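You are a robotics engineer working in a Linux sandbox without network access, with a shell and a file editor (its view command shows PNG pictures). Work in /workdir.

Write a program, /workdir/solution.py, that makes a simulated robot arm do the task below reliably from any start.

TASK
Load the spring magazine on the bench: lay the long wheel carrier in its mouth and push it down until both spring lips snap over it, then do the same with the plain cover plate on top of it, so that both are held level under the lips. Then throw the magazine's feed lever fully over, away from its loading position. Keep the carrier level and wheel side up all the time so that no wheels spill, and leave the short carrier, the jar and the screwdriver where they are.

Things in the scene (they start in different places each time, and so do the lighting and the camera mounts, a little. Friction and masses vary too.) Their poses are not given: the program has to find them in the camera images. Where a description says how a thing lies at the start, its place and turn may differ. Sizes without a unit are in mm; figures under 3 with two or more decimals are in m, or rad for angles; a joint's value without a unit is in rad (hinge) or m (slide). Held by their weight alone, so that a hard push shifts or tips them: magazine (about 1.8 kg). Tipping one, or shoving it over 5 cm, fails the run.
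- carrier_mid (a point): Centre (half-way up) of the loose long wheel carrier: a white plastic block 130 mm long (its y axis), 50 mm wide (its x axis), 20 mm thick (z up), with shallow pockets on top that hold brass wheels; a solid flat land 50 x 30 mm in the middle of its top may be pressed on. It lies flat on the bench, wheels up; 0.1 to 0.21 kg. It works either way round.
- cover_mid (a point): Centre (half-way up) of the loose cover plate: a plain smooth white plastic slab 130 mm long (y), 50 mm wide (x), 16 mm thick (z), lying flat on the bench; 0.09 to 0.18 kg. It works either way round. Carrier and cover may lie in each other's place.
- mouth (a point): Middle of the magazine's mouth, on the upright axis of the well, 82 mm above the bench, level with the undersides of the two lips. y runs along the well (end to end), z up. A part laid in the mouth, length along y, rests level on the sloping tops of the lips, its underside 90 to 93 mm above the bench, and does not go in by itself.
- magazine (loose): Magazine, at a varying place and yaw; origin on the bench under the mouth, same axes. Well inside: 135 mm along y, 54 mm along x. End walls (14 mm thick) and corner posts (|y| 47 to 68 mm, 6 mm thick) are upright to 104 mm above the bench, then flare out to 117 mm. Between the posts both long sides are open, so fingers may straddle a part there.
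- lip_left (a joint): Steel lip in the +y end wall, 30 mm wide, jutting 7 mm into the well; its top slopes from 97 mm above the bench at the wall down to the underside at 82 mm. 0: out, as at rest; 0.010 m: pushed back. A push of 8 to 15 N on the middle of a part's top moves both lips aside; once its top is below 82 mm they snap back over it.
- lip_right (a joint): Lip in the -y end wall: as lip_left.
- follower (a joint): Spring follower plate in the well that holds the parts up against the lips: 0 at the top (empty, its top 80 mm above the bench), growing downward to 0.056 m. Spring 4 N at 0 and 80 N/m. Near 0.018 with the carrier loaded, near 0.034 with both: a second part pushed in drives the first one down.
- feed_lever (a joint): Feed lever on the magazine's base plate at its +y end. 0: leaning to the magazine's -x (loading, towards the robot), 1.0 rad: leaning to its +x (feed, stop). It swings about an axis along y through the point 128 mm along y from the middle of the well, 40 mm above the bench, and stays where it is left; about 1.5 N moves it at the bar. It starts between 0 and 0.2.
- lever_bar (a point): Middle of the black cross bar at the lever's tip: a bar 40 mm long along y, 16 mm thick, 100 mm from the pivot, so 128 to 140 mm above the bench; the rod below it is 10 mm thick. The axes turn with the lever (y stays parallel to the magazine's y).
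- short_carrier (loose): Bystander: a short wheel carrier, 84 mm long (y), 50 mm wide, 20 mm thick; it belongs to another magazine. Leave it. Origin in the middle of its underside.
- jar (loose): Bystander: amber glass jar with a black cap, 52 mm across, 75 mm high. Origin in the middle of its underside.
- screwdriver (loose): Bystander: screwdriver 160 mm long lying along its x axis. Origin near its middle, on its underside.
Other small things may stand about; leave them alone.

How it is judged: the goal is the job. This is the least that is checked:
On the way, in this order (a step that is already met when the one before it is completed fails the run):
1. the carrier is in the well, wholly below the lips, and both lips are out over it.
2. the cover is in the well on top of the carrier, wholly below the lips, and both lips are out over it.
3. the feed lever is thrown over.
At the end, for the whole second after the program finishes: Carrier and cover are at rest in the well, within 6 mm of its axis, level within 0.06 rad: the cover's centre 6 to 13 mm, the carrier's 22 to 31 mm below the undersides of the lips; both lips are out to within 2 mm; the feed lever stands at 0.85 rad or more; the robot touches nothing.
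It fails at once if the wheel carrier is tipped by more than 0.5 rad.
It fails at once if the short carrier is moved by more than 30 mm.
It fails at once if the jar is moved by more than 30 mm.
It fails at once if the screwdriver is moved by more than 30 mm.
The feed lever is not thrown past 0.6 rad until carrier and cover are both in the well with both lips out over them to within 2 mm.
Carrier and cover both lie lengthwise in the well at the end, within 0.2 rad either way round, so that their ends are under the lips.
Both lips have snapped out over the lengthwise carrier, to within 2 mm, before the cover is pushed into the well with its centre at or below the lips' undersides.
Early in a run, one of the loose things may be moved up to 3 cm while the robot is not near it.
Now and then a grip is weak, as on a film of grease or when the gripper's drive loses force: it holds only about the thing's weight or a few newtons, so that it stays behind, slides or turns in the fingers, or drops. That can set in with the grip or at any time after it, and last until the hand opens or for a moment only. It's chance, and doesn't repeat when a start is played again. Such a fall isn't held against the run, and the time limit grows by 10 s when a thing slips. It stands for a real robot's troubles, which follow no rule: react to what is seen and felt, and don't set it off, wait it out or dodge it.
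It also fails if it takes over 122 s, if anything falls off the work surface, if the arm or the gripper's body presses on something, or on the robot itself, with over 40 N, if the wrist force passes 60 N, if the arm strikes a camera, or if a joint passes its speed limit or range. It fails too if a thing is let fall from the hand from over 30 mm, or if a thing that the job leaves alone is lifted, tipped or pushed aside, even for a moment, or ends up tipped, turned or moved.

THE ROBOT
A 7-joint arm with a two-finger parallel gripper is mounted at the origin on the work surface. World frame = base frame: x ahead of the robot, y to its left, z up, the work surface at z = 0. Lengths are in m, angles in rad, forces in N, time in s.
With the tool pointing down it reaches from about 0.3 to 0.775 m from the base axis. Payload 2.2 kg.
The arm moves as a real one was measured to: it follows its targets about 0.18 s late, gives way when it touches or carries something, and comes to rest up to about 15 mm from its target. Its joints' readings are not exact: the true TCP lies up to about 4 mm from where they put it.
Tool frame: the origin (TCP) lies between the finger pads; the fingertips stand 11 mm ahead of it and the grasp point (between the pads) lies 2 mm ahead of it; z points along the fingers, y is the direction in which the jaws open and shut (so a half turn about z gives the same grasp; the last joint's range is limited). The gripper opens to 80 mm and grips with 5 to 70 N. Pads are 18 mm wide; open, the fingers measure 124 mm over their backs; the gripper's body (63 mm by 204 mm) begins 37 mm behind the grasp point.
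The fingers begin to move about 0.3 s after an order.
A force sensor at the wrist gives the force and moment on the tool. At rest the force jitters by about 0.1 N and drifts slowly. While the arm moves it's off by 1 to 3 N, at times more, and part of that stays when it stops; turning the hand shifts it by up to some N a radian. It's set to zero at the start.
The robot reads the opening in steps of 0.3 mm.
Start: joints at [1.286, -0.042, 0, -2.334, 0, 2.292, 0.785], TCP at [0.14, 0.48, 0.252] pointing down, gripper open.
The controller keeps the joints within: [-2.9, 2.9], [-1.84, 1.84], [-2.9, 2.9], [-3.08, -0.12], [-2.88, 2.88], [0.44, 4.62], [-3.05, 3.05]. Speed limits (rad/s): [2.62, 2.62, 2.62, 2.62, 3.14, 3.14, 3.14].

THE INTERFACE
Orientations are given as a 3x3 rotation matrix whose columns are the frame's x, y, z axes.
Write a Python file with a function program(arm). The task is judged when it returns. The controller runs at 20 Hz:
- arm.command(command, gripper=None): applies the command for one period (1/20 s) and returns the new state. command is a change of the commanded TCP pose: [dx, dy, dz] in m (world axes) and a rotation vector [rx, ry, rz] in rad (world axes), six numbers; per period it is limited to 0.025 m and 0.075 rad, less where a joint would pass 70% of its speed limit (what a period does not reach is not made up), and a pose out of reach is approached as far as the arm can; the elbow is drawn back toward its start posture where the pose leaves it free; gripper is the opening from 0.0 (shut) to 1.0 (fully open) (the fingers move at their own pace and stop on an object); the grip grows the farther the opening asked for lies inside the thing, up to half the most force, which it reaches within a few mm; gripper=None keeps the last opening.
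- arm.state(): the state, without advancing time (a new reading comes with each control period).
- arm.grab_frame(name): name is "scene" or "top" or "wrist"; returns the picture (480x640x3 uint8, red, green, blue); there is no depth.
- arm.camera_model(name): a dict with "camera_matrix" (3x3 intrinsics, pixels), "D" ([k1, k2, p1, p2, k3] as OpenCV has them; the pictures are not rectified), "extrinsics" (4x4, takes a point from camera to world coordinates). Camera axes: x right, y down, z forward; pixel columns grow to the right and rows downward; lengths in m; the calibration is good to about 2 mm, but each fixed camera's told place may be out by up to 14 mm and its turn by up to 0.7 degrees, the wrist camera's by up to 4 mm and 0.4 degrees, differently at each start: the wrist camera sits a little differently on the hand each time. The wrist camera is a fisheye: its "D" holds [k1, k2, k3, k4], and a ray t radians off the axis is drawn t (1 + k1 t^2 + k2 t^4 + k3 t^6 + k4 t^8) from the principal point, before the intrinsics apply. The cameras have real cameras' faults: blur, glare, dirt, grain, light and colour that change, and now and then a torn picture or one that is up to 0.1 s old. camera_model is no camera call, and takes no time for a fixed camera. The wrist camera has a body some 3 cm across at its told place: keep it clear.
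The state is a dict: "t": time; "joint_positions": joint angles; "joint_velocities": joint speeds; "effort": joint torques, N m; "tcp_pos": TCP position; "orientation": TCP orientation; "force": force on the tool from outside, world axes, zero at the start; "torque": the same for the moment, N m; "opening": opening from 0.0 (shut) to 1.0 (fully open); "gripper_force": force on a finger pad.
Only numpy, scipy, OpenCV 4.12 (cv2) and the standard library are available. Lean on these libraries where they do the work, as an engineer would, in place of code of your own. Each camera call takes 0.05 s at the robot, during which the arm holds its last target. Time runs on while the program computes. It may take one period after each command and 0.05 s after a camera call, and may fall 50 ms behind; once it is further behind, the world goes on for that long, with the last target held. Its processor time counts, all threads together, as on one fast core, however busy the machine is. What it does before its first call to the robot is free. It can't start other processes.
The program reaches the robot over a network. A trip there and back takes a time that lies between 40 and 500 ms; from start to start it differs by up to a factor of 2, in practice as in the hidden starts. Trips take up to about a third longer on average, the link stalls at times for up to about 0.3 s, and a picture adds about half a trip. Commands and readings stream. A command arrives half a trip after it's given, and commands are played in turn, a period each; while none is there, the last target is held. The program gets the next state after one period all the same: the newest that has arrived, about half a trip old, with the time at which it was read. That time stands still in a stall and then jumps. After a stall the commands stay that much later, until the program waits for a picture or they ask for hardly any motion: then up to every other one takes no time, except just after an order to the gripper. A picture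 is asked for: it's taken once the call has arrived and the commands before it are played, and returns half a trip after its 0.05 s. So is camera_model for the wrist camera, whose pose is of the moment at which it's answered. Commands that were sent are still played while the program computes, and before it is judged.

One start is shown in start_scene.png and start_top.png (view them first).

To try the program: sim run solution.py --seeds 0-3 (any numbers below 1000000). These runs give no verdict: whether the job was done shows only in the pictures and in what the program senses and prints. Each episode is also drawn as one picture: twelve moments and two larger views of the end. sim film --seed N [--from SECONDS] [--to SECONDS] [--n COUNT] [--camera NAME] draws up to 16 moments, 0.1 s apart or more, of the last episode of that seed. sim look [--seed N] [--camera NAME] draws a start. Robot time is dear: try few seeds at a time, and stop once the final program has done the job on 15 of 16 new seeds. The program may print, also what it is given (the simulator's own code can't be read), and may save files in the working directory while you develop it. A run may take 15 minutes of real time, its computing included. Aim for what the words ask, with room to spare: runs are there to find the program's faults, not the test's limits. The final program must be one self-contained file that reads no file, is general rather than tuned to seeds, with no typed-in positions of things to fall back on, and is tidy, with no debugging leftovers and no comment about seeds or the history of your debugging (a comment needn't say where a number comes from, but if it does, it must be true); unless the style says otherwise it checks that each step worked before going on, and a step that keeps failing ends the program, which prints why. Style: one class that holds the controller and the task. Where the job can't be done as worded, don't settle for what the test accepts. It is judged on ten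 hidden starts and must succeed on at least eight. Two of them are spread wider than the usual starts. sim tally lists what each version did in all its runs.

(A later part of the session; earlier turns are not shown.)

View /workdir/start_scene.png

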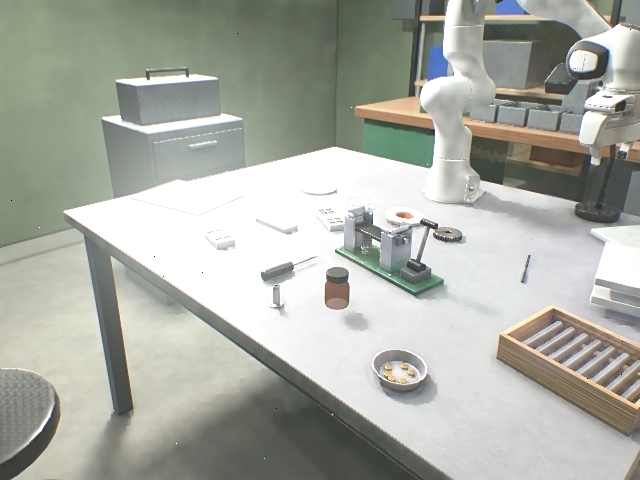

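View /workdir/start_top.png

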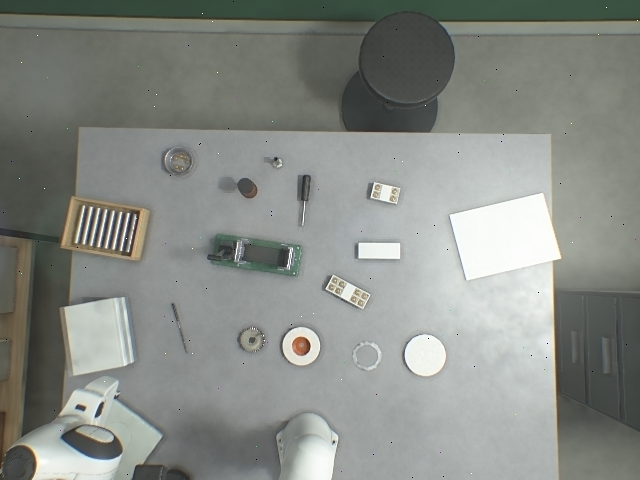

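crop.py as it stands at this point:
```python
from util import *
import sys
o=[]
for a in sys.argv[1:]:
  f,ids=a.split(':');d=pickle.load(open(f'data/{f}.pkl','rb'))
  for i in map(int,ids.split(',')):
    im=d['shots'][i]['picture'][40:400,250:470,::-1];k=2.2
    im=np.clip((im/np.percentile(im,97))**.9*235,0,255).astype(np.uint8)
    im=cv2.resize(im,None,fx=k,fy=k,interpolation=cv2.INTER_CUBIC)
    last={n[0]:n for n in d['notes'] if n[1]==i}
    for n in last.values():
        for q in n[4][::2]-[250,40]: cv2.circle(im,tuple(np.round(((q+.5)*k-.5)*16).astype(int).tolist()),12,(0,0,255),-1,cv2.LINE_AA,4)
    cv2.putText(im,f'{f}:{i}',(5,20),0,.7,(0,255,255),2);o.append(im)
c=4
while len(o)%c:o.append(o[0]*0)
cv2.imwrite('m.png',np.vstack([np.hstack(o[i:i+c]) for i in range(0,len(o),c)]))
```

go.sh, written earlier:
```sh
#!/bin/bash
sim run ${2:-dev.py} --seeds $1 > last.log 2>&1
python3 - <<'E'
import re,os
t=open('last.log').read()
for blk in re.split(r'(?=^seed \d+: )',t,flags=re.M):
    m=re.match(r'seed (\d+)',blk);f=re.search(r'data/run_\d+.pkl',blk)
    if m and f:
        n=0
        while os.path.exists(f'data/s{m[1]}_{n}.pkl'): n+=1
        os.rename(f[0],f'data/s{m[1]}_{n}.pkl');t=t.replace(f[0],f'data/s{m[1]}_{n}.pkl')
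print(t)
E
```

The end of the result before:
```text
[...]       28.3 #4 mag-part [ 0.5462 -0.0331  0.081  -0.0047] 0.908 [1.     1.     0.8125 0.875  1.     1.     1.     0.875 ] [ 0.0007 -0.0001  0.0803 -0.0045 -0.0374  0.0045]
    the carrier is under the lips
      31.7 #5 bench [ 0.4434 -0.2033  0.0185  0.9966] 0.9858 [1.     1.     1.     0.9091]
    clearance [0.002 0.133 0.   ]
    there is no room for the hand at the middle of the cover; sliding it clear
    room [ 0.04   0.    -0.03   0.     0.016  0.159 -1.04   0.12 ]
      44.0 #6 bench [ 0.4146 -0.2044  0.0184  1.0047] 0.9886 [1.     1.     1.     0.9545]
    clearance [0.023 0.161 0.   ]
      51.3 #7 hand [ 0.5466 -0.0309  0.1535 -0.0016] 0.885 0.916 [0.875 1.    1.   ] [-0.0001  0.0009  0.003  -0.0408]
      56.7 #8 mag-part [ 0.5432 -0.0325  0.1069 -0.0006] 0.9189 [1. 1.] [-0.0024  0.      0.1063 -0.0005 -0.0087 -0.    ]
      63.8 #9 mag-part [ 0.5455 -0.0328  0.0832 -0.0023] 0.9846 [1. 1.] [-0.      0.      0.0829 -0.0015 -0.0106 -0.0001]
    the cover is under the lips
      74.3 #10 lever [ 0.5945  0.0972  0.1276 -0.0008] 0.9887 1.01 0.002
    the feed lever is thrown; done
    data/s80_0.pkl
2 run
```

```bash
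cd /workdir && cat > fault_tail.py <<'E'

class Fault(Dev):
    name=None
    def load_part(self,name):
        self.name=name;self.todo=FAULTS.get(name);return super().load_part(name)
    def let_slip(self):
        print('   INJECT drop at',place_of(self.hand())[:3]);self.todo=None;self.reclose=10;return 0.056
    reclose=0;todo=None
    def step(self,opening=None,brake=False):
        if self.todo=='carry' and self.load[2]>1 and self.goal[2]>0.14 and self.mark=='load_part': opening=self.let_slip()
        elif self.todo=='late' and self.load[2]>1 and np.linalg.norm(self.goal[:2]-self.magazine[:2,3])<0.06: opening=self.let_slip()
        elif self.todo=='hover' and self.load[2]>1 and self.mark=='look' and self.goal[2]>0.15: opening=self.let_slip()
        elif self.reclose:
            self.reclose-=1
            if not self.reclose: opening=0.038
        super().step(opening,brake)
        f=sys._getframe(1)
        while f.f_code.co_name in ('move','settle','wait_for','travel','open_to','step'): f=f.f_back
        self.mark=f.f_code.co_name;self.log[-1]=(self.mark,)+self.log[-1][1:]
    def lay_in_mouth(self,name,held):
        if isinstance(self.todo,tuple) and self.todo[0]=='askew':
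            off=self.todo[1];self.todo=None;self.view_mouth(0.039)
            self.move(place_of(self.magazine@pose(off[0],off[1],FLARE_TOP+0.003+THICKNESS[name],off[2])@np.linalg.inv(held)),speed=0.08);self.settle();print('   INJECT askew');self.release();return True
        r=super().lay_in_mouth(name,held)
        if isinstance(self.todo,tuple): self.todo=None
        return r
    def part_in_hand(self,view,name,held):
        h=super().part_in_hand(view,name,held)
        if isinstance(self.todo,tuple) and self.todo[0]=='miss':
            print('   INJECT miss');self.magazine=self.magazine@pose(*self.todo[1])
        return h
Dev=Fault
E
mk(){ cat solution.py devtail.py fault_tail.py > $1; echo "FAULTS=$2" >> $1; }
mk f1.py "dict(carrier='carry',cover='hover')"
mk f2.py "dict(carrier=('askew',(0.003,0.016,0.05)),cover=('miss',(0.0045,0)))"
./go.sh 101 f1.py > o1.txt; ./go.sh 102 f2.py > o2.txt; grep -v -E " magazine \[" o1.txt o2.txt -h
```

```text
seed 101: ran (83.82 s, 1.83 s of it while the program computed)
  peaks (forces smoothed over 0.04 s; joint_speed as a share of its limit): {'wrist_N': 9.62, 'joint_speed': 0.52}
  printed:
       3.6 #0 mount [ 0.4821 -0.0814  0.3411 -1.575 ] 0.9506 [ 0.0002 -0.0002  0.001 ]
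       3.6 #0 survey carrier [ 0.616 -0.245  0.02  -0.384] 0.9366
       3.6 #0 survey cover [ 0.559  -0.158   0.016  -0.6632] 0.9805
       7.7 #1 bench [ 0.5882 -0.2602  0.0193 -0.3621] 0.9355 [0.9375 1.     0.8125 1.     0.9375 0.8125 0.875  0.8125]
    clearance [0.15 0.14 0.  ]
       INJECT drop at [ 0.5908 -0.2609  0.0231]
    the carrier has slipped out of the fingers
      18.2 #3 mag-part [0.4924 0.0611 0.101  0.0118] 0.0556 [0.1875 0.125  0.     0.0625 0.     0.25   0.25   0.    ] [-0.0004  0.0009  0.1007  0.0099 -0.0835  0.0005]
      18.2 #3 mag-part [ 0.4862  0.0574  0.1198 -0.0438] 0.1114 [0.125  0.125  0.     0.     0.125  0.1875 0.25   0.3125] [-0.0066 -0.0028  0.1196 -0.0457 -0.192  -0.0036]
      19.9 #4 mag-part [0.4939 0.0597 0.1154 0.0305] 0.0527 [0.125  0.0625 0.125  0.0625 0.0625 0.1875 0.375  0.125 ] [ 0.0007 -0.0004  0.1158  0.0302  0.1803 -0.0004]
      19.9 #4 mag-part [ 0.5041  0.0547  0.134  -0.1753] 0.1176 [0.0625 0.125  0.     0.0625 0.25   0.1875 0.125  0.25  ] [ 0.0109 -0.0053  0.1343 -0.1757 -0.025  -0.0028]
      21.6 #5 mag-part [0.4923 0.0616 0.1267 0.0536] 0.0524 [0.0625 0.25   0.125  0.     0.125  0.0625 0.3125 0.1875] [-0.0009  0.0024  0.1267  0.0537 -0.1683  0.0075]
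      21.6 #5 mag-part [ 0.5018  0.0637  0.1339 -0.1754] 0.1107 [0.25   0.0625 0.     0.0625 0.3125 0.0625 0.4375 0.375 ] [ 0.0087  0.0044  0.1339 -0.1754 -0.0947  0.0048]
      25.0 #6 survey carrier [ 0.595 -0.263  0.02  -0.384] 0.9137
      28.1 #7 bench [ 0.5952 -0.2604  0.0207 -0.3626] 0.9143 [0.1875 0.3125 0.25   0.25   0.375  0.4375 0.5    0.4375]
      31.0 #8 bench [ 0.5946 -0.2615  0.0194 -0.3536] 0.9454 [0.9375 1.     0.75   1.     0.875  0.8125 1.     1.    ]
    clearance [0.156 0.146 0.   ]
      38.1 #9 hand [ 0.4953  0.0596  0.1606 -0.0121] 0.9999 0.9999 [0.9375 1.     0.9375 0.8125] [ 0.0003  0.0012 -0.0036 -0.0315]
      43.3 #10 mag-part [0.4908 0.0604 0.1127 0.0054] 0.8464 [0.875  0.9375 0.9375 0.8125 0.625  0.5    0.5625 0.5625] [-0.0019 -0.0003  0.1128  0.0041 -0.0061 -0.0077]
      50.7 #11 mag-part [ 0.4937  0.0592  0.0812 -0.001 ] 0.9108 [1.     1.     1.     1.     0.5625 0.6875 0.9375 0.9375] [ 0.0008 -0.0008  0.081  -0.002  -0.0224 -0.007 ]
    the carrier is under the lips
      54.2 #12 bench [ 0.5588 -0.1526  0.0177 -0.6342] 0.9466 [0.95 1.   1.   1.  ]
    clearance [0.027 0.062 0.   ]
       INJECT drop at [0.5083 0.0341 0.1516]
    the cover has slipped out of the fingers
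      63.3 #14 mag-part [ 0.4927  0.0593  0.1069 -0.0046] 0.9312 [1. 1.] [-0.0002  0.      0.106  -0.0069  0.058   0.    ]
      71.3 #15 mag-part [0.4934 0.0598 0.0816 0.0005] 0.889 [1.     0.8889] [ 0.0006  0.      0.0811 -0.002   0.0471  0.0001]
    the cover is under the lips
      82.3 #16 lever [0.5396 0.1879 0.1288 0.0026] 0.9886 0.99 0.0
    the feed lever is thrown; done
    data/s101_0.pkl
seed 101 drawn, picture: /workdir/pics/film_28_101.png
1 run

seed 102: ran (87.24 s, 1.32 s of it while the program computed)
  peaks (forces smoothed over 0.04 s; joint_speed as a share of its limit): {'wrist_N': 14.23, 'joint_speed': 0.46}
  printed:
       3.9 #0 mount [ 0.4843 -0.0806  0.3362 -1.5764] 0.8464 [-0.0008  0.002  -0.0042]
       3.9 #0 survey carrier [ 0.622 -0.233  0.02  -0.733] 0.9421
       3.9 #0 survey cover [ 0.466  -0.251   0.016   0.5934] 0.9797
       7.3 #1 bench [ 0.5978 -0.2284  0.0194 -0.7431] 0.8981 [1.     1.     0.875  1.     1.     1.     0.9375 0.875 ]
    clearance [0.107 0.176 0.   ]
       INJECT askew
      22.1 #3 mag-part [ 0.4443  0.041   0.0929 -0.1938] 0.1605 [0.3125 0.1875 0.125  0.25   0.0625 0.1875 0.0625 0.25  ] [ 0.0026  0.002   0.0911 -0.0139  0.0348 -0.0017]
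      22.1 #3 mag-part [ 0.4498  0.051   0.1201 -0.1117] 0.8134 [1.     0.9375 1.     0.9375 0.875  0.8125 0.6875 0.75  ] [ 0.0063  0.0129  0.1184  0.0682  0.3017 -0.034 ]
    the carrier lies askew on the magazine; taking it again
      29.5 #4 hand [ 0.4438  0.0416  0.1928 -0.1801] 0.9751 0.943 [0.375  0.75   1.     0.8125] [-0.0005 -0.0003 -0.0001 -0.0252]
      36.4 #5 mag-part [ 0.4411  0.0388  0.1132 -0.1668] 0.8884 [0.9375 1.     1.     0.8125 0.625  0.5    0.75   0.5625] [-0.0006 -0.0006  0.111   0.009  -0.0234 -0.0532]
      44.4 #6 mag-part [ 0.4431  0.0385  0.0824 -0.1768] 0.8689 [0.9375 1.     0.9375 1.     0.8125 0.4375 1.     1.    ] [ 0.0016 -0.0004  0.0803 -0.0005 -0.0031 -0.0242]
    the carrier is under the lips
      48.3 #7 bench [ 0.4693 -0.2411  0.017   0.6279] 0.957 [1. 1. 1. 1.]
    clearance [0.126 0.111 0.   ]
      57.1 #8 hand [ 0.4433  0.0337  0.158  -0.182 ] 0.7406 0.804 [1.     0.5625 0.85  ] [ 0.0002 -0.0038  0.0007 -0.0499]
       INJECT miss
    the cover has caught on the rim of the well; feeling for the way in
      67.2 #9 mag-part [ 0.446   0.0383  0.1061 -0.1787] 0.8144 [1.     0.9259] [ 0.0007 -0.      0.1038  0.002  -0.0021 -0.0001]
      74.9 #10 mag-part [ 0.4467  0.0384  0.0821 -0.1752] 0.9533 [1. 1.] [ 0.0009 -0.      0.0801  0.0028  0.0166 -0.0001]
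    the cover is under the lips
      85.7 #11 lever [ 0.5173  0.1557  0.1288 -0.178 ] 0.8897 1.02 0.0
    the feed lever is thrown; done
    data/s102_0.pkl
seed 102 drawn, picture: /workdir/pics/film_29_102.png
1 run
```

```bash
cd /workdir && python3 crop.py s101_0:7,8 s102_0:3,4; sim tally | tail -3
```

View /workdir/m.png

View /workdir/pics/film_28_101.png

```text
version 10, f1.py: 1 runs, on seeds 101; peak wrist force 10 N, highest fall 24 mm, largest shift of a thing to be left alone 0 mm
version 11, f2.py: 1 runs, on seeds 102; peak wrist force 14 N, highest fall 9 mm, largest shift of a thing to be left alone 0 mm
The program as it stands hasn't run.
```

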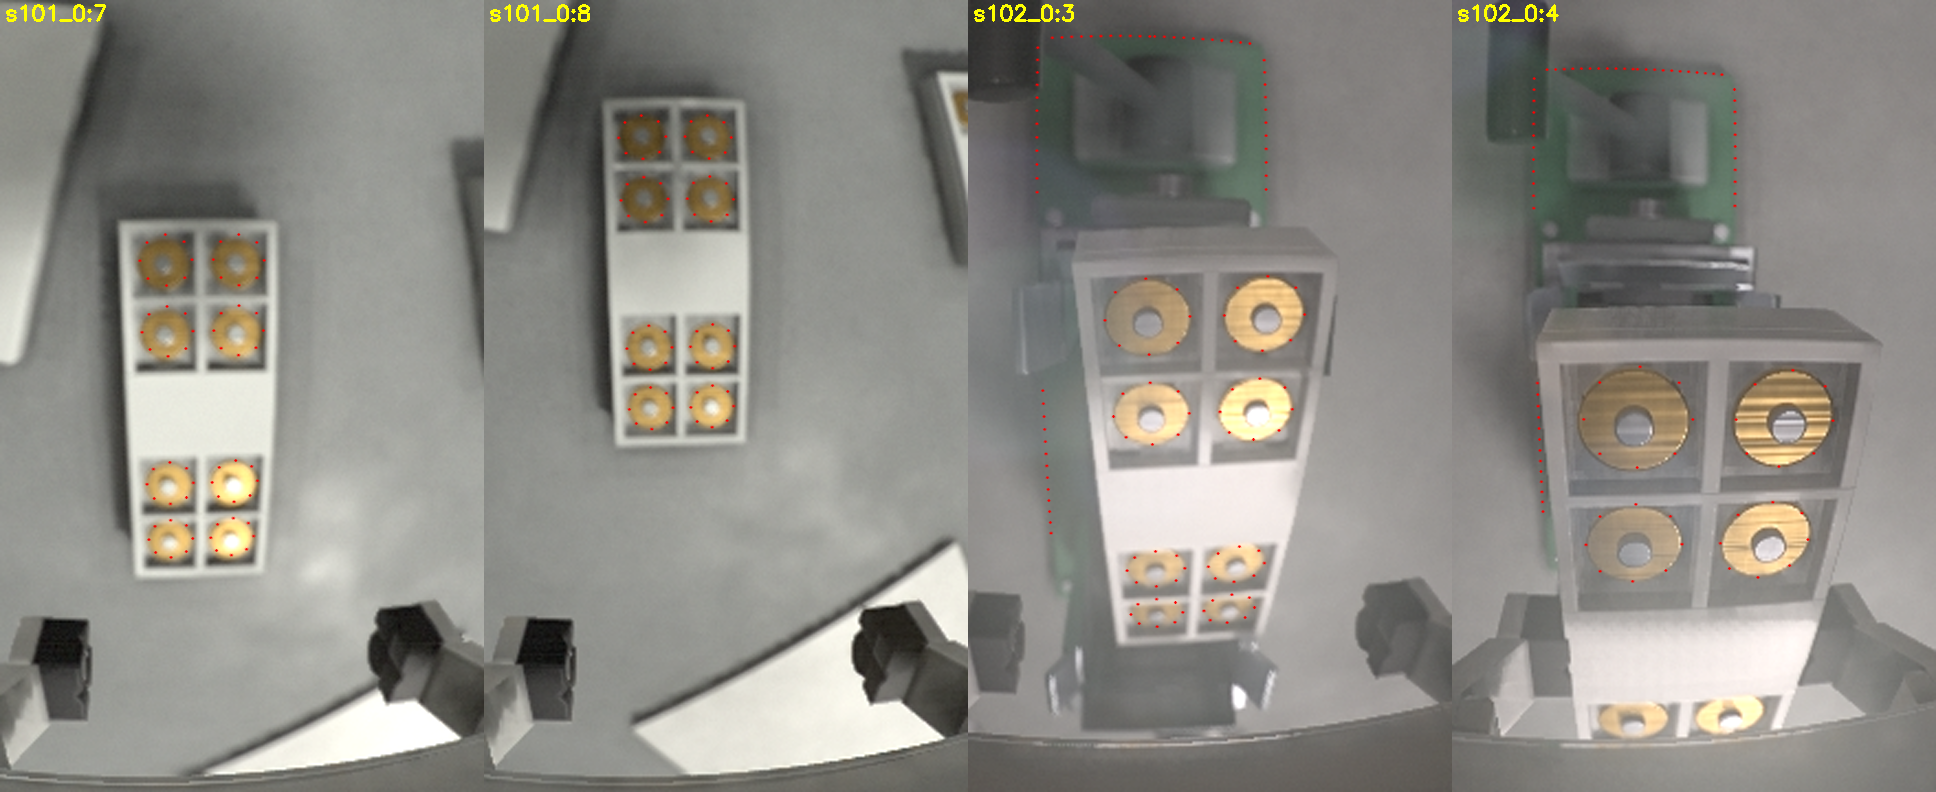

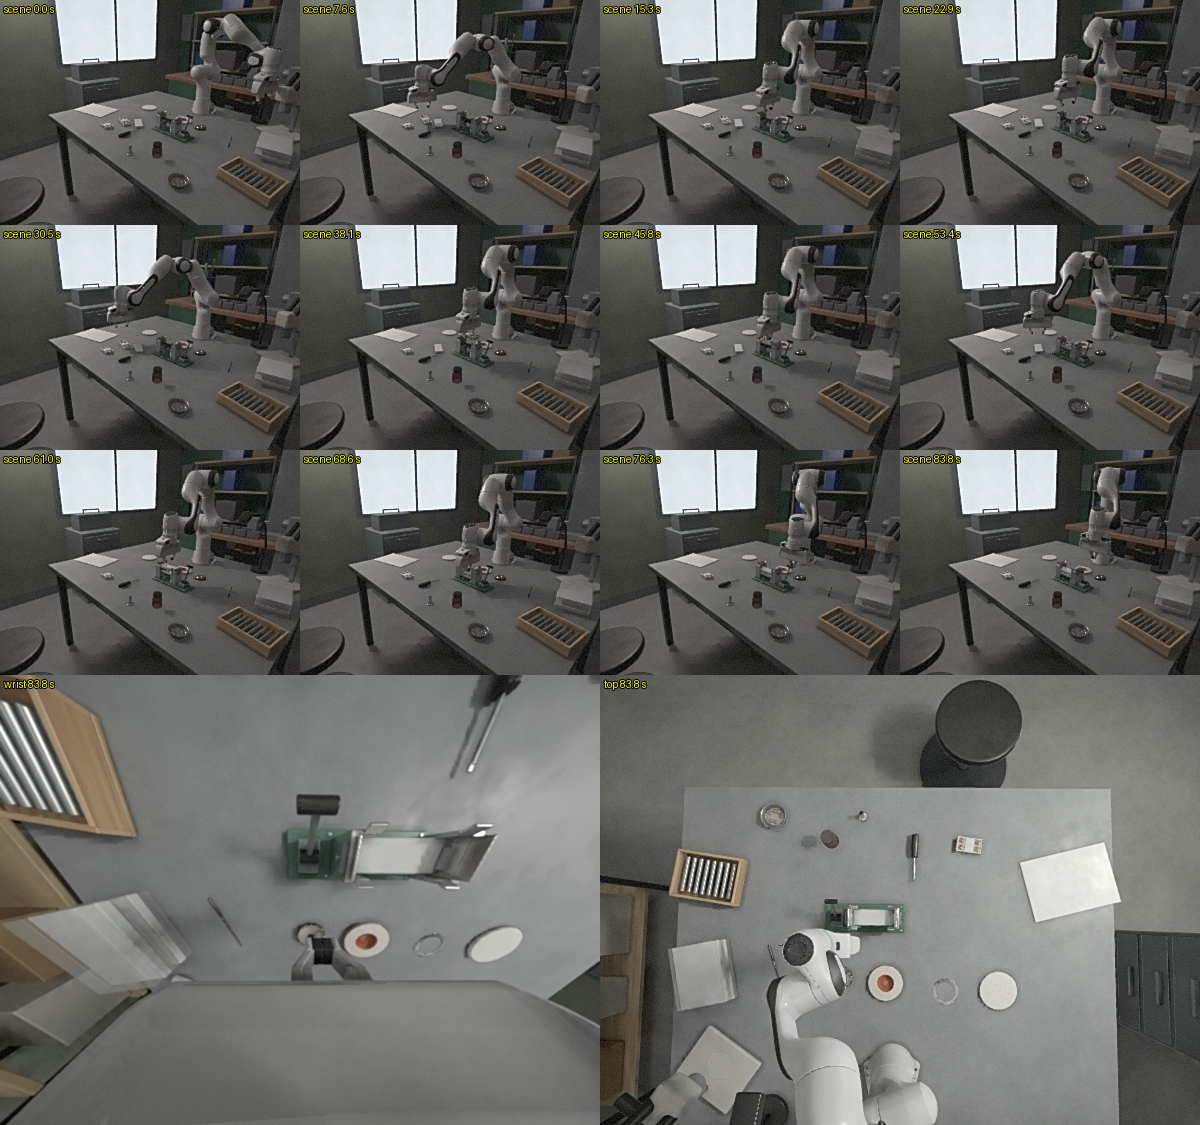

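```bash
cd /workdir && mk(){ cat solution.py devtail.py fault_tail.py > $1; echo "FAULTS=$2" >> $1; }
mk f1.py "dict(carrier=('miss',(0,0.005)),cover='late')"
mk f2.py "dict(carrier=('miss',(0.016,0)),cover=('askew',(-0.004,-0.016,-0.05)))"
./go.sh 103 f1.py > o1.txt; ./go.sh 104 f2.py > o2.txt; grep -v -E " magazine \[" o1.txt o2.txt -h;  sim tally | tail -3
```

```text
seed 103: ran (66.64 s, 0.77 s of it while the program computed)
  peaks (forces smoothed over 0.04 s; joint_speed as a share of its limit): {'wrist_N': 12.01, 'joint_speed': 0.56}
  printed:
       4.0 #0 mount [ 0.4814 -0.0829  0.34   -1.5765] 0.9185 [ 0.0018 -0.0008 -0.0008]
       4.0 #0 survey carrier [ 0.451  -0.383   0.02   -0.3142] 0.8397
       4.0 #0 survey cover [ 0.478  -0.245   0.016  -0.4538] 0.984
       7.8 #1 bench [ 0.4547 -0.3836  0.0184 -0.2659] 0.9243 [0.625  0.8125 0.625  0.875  0.6875 0.6875 0.625  0.5625]
    clearance [0.247 0.191 0.   ]
      15.5 #2 hand [ 0.5837 -0.0261  0.1596  0.1496] 0.9991 0.9992 [1.     1.     0.8125 0.9375] [ 0.0003  0.0021 -0.0034 -0.0131]
       INJECT miss
    the carrier has caught on the rim of the well; feeling for the way in
      25.1 #3 mag-part [ 0.5811 -0.0155  0.1136  0.1471] 0.8196 [0.9375 0.9375 0.8125 0.8125 0.3125 0.5625 0.6875 0.9375] [-0.0028  0.0018  0.1118 -0.0076  0.0288  0.0085]
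      32.8 #4 mag-part [ 0.5848 -0.0169  0.0816  0.1537] 0.8583 [0.9375 1.     0.8125 0.875  1.     1.     1.     1.    ] [ 0.0005 -0.0003  0.0799 -0.0015 -0.0176 -0.0075]
    the carrier is under the lips
      36.6 #5 bench [ 0.4956 -0.2166  0.0169 -0.4252] 0.9706 [1. 1. 1. 1.]
    clearance [0.092 0.039 0.   ]
       INJECT drop at [ 0.5141 -0.1877  0.1585]
    the cover has slipped out of the fingers
      47.3 #7 mag-part [ 0.5839 -0.0164  0.1065  0.155 ] 0.9443 [1. 1.] [-0.0003  0.0001  0.1052 -0.0001 -0.1664 -0.0001]
      54.8 #8 mag-part [ 0.5852 -0.0165  0.0827  0.1555] 0.9308 [1. 1.] [ 0.001  -0.      0.0807  0.001   0.04   -0.0002]
    the cover is under the lips
      65.1 #9 lever [0.6145 0.1176 0.1282 0.1545] 0.9847 1.03 0.0
    the feed lever is thrown; done
    data/s103_0.pkl
seed 103 drawn, picture: /workdir/pics/film_30_103.png
1 run

seed 104: stopped at 132.01 s: out of time (132.01 s, 1.42 s of it while the program computed)
  peaks (forces smoothed over 0.04 s; joint_speed as a share of its limit): {'wrist_N': 30.66, 'joint_speed': 0.27}
  printed:
       4.3 #0 mount [ 0.4812 -0.0803  0.3418 -1.5806] 0.9557 [-0.001  -0.001   0.0002]
       4.3 #0 survey carrier [ 0.52   -0.218   0.02    1.2217] 0.9532
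       4.3 #0 survey cover [ 0.457 -0.458  0.016  1.501] 0.9231
       7.4 #1 bench [ 0.5199 -0.2101  0.0185  1.2254] 0.9412 [0.8125 0.625  0.8125 0.9375 1.     1.     0.8125 0.9375]
    clearance [0.054 0.153 0.   ]
      16.9 #3 hand [ 0.5552  0.0309  0.1611 -0.2774] 0.9988 0.9986 [1.     0.75   0.8125 0.875 ] [ 0.0003 -0.0005 -0.0041  0.0042]
       INJECT miss
    the carrier has caught on the rim of the well; feeling for the way in
      28.1 #5 hand [ 0.5557  0.0302  0.1644 -0.2761] 0.9985 0.9986 [1.     0.625  0.8125 0.875 ] [-0.      0.      0.0001  0.0024]
       INJECT miss
    the carrier has caught on the rim of the well; feeling for the way in
      46.3 #6 bench [ 0.5187 -0.211   0.0187  1.2168] 0.937 [0.8125 0.5625 1.     1.     1.     1.     0.8125 0.875 ]
    clearance [0.039 0.136 0.   ]
      55.5 #8 hand [ 0.5552  0.0306  0.1636 -0.2792] 0.9987 0.9983 [1.     0.6875 0.875  0.8125] [ 0.0002 -0.0005 -0.0038  0.0114]
      61.4 #9 mag-part [ 0.5515  0.0323  0.1138 -0.2805] 0.8303 [1.     1.     0.875  0.9375 0.5625 0.625  0.6875 0.625 ] [-0.0017 -0.0005  0.1113 -0.0033 -0.0229 -0.0476]
      68.8 #10 mag-part [ 0.5539  0.0317  0.083  -0.2808] 0.8369 [0.875  1.     0.875  1.     0.8125 0.4375 0.875  1.    ] [ 0.001  -0.0004  0.0807 -0.0013 -0.0058 -0.0143]
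    the carrier is under the lips
      72.9 #11 bench [ 0.4632 -0.4487  0.0179  1.5116] 0.9318 [1. 1. 1. 1.]
    clearance [0.283 0.348 0.   ]
       INJECT askew
      87.4 #13 mag-part [ 0.5523  0.033   0.112  -0.3367] 0.6989 [0.9259 0.7778] [-0.0008  0.0003  0.1094 -0.0594 -0.2737 -0.0002]
      98.8 #14 mag-part [ 0.5553  0.0316  0.115  -0.2594] 0.6712 [0.7037 0.6296] [ 0.0023  0.      0.1125  0.0194 -0.0691 -0.0001]
    the cover is not seen under the lips
     109.2 #15 mag-part [ 0.5556  0.0315  0.1215 -0.2637] 0.6064 [0.6667 0.5556] [ 0.0024 -0.      0.119   0.0153 -0.0137 -0.0001]
    the cover is not seen under the lips
     121.9 #16 mag-part [ 0.5529  0.0325  0.0782 -0.2949] 0.492 [0.8889 0.    ] [-0.0003  0.      0.076  -0.0154  0.2004  0.    ]
     121.9 #16 mag-part [ 0.5566  0.0153  0.116  -0.4278] 0.7781 [0.9259 0.5185 0.9091 0.8182] [ 0.008  -0.0155  0.1138 -0.1483 -0.2574  0.0921]
     123.7 #17 mag-part [ 0.5562  0.031   0.1031 -0.2562] 0.4883 [0.7778 0.037 ] [ 0.0028  0.0001  0.1012  0.0238 -0.1474 -0.    ]
     123.7 #17 mag-part [ 0.5568  0.0181  0.1164 -0.431 ] 0.8263 [0.7778 1.     1.     0.6364] [ 0.0069 -0.012   0.1145 -0.1511 -0.3139 -0.0193]
    the cover is not seen under the lips
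    the cover lies askew on the magazine; taking it again
     130.1 #18 hand [ 0.5548  0.0285  0.1917 -0.2858] 0.7791 0.7841 [0.875  0.8125 0.85  ] [-0.0005 -0.0029 -0.0035 -0.0663]
    data/s104_0.pkl
seed 104 drawn, picture: /workdir/pics/film_31_104.png
1 run

version 12, f1.py: 1 runs, on seeds 103; peak wrist force 12 N, highest fall 18 mm, largest shift of a thing to be left alone 0 mm
version 13, f2.py: 1 runs, on seeds 104; peak wrist force 31 N, highest fall 6 mm, largest shift of a thing to be left alone 0 mm
The program as it stands hasn't run.
```

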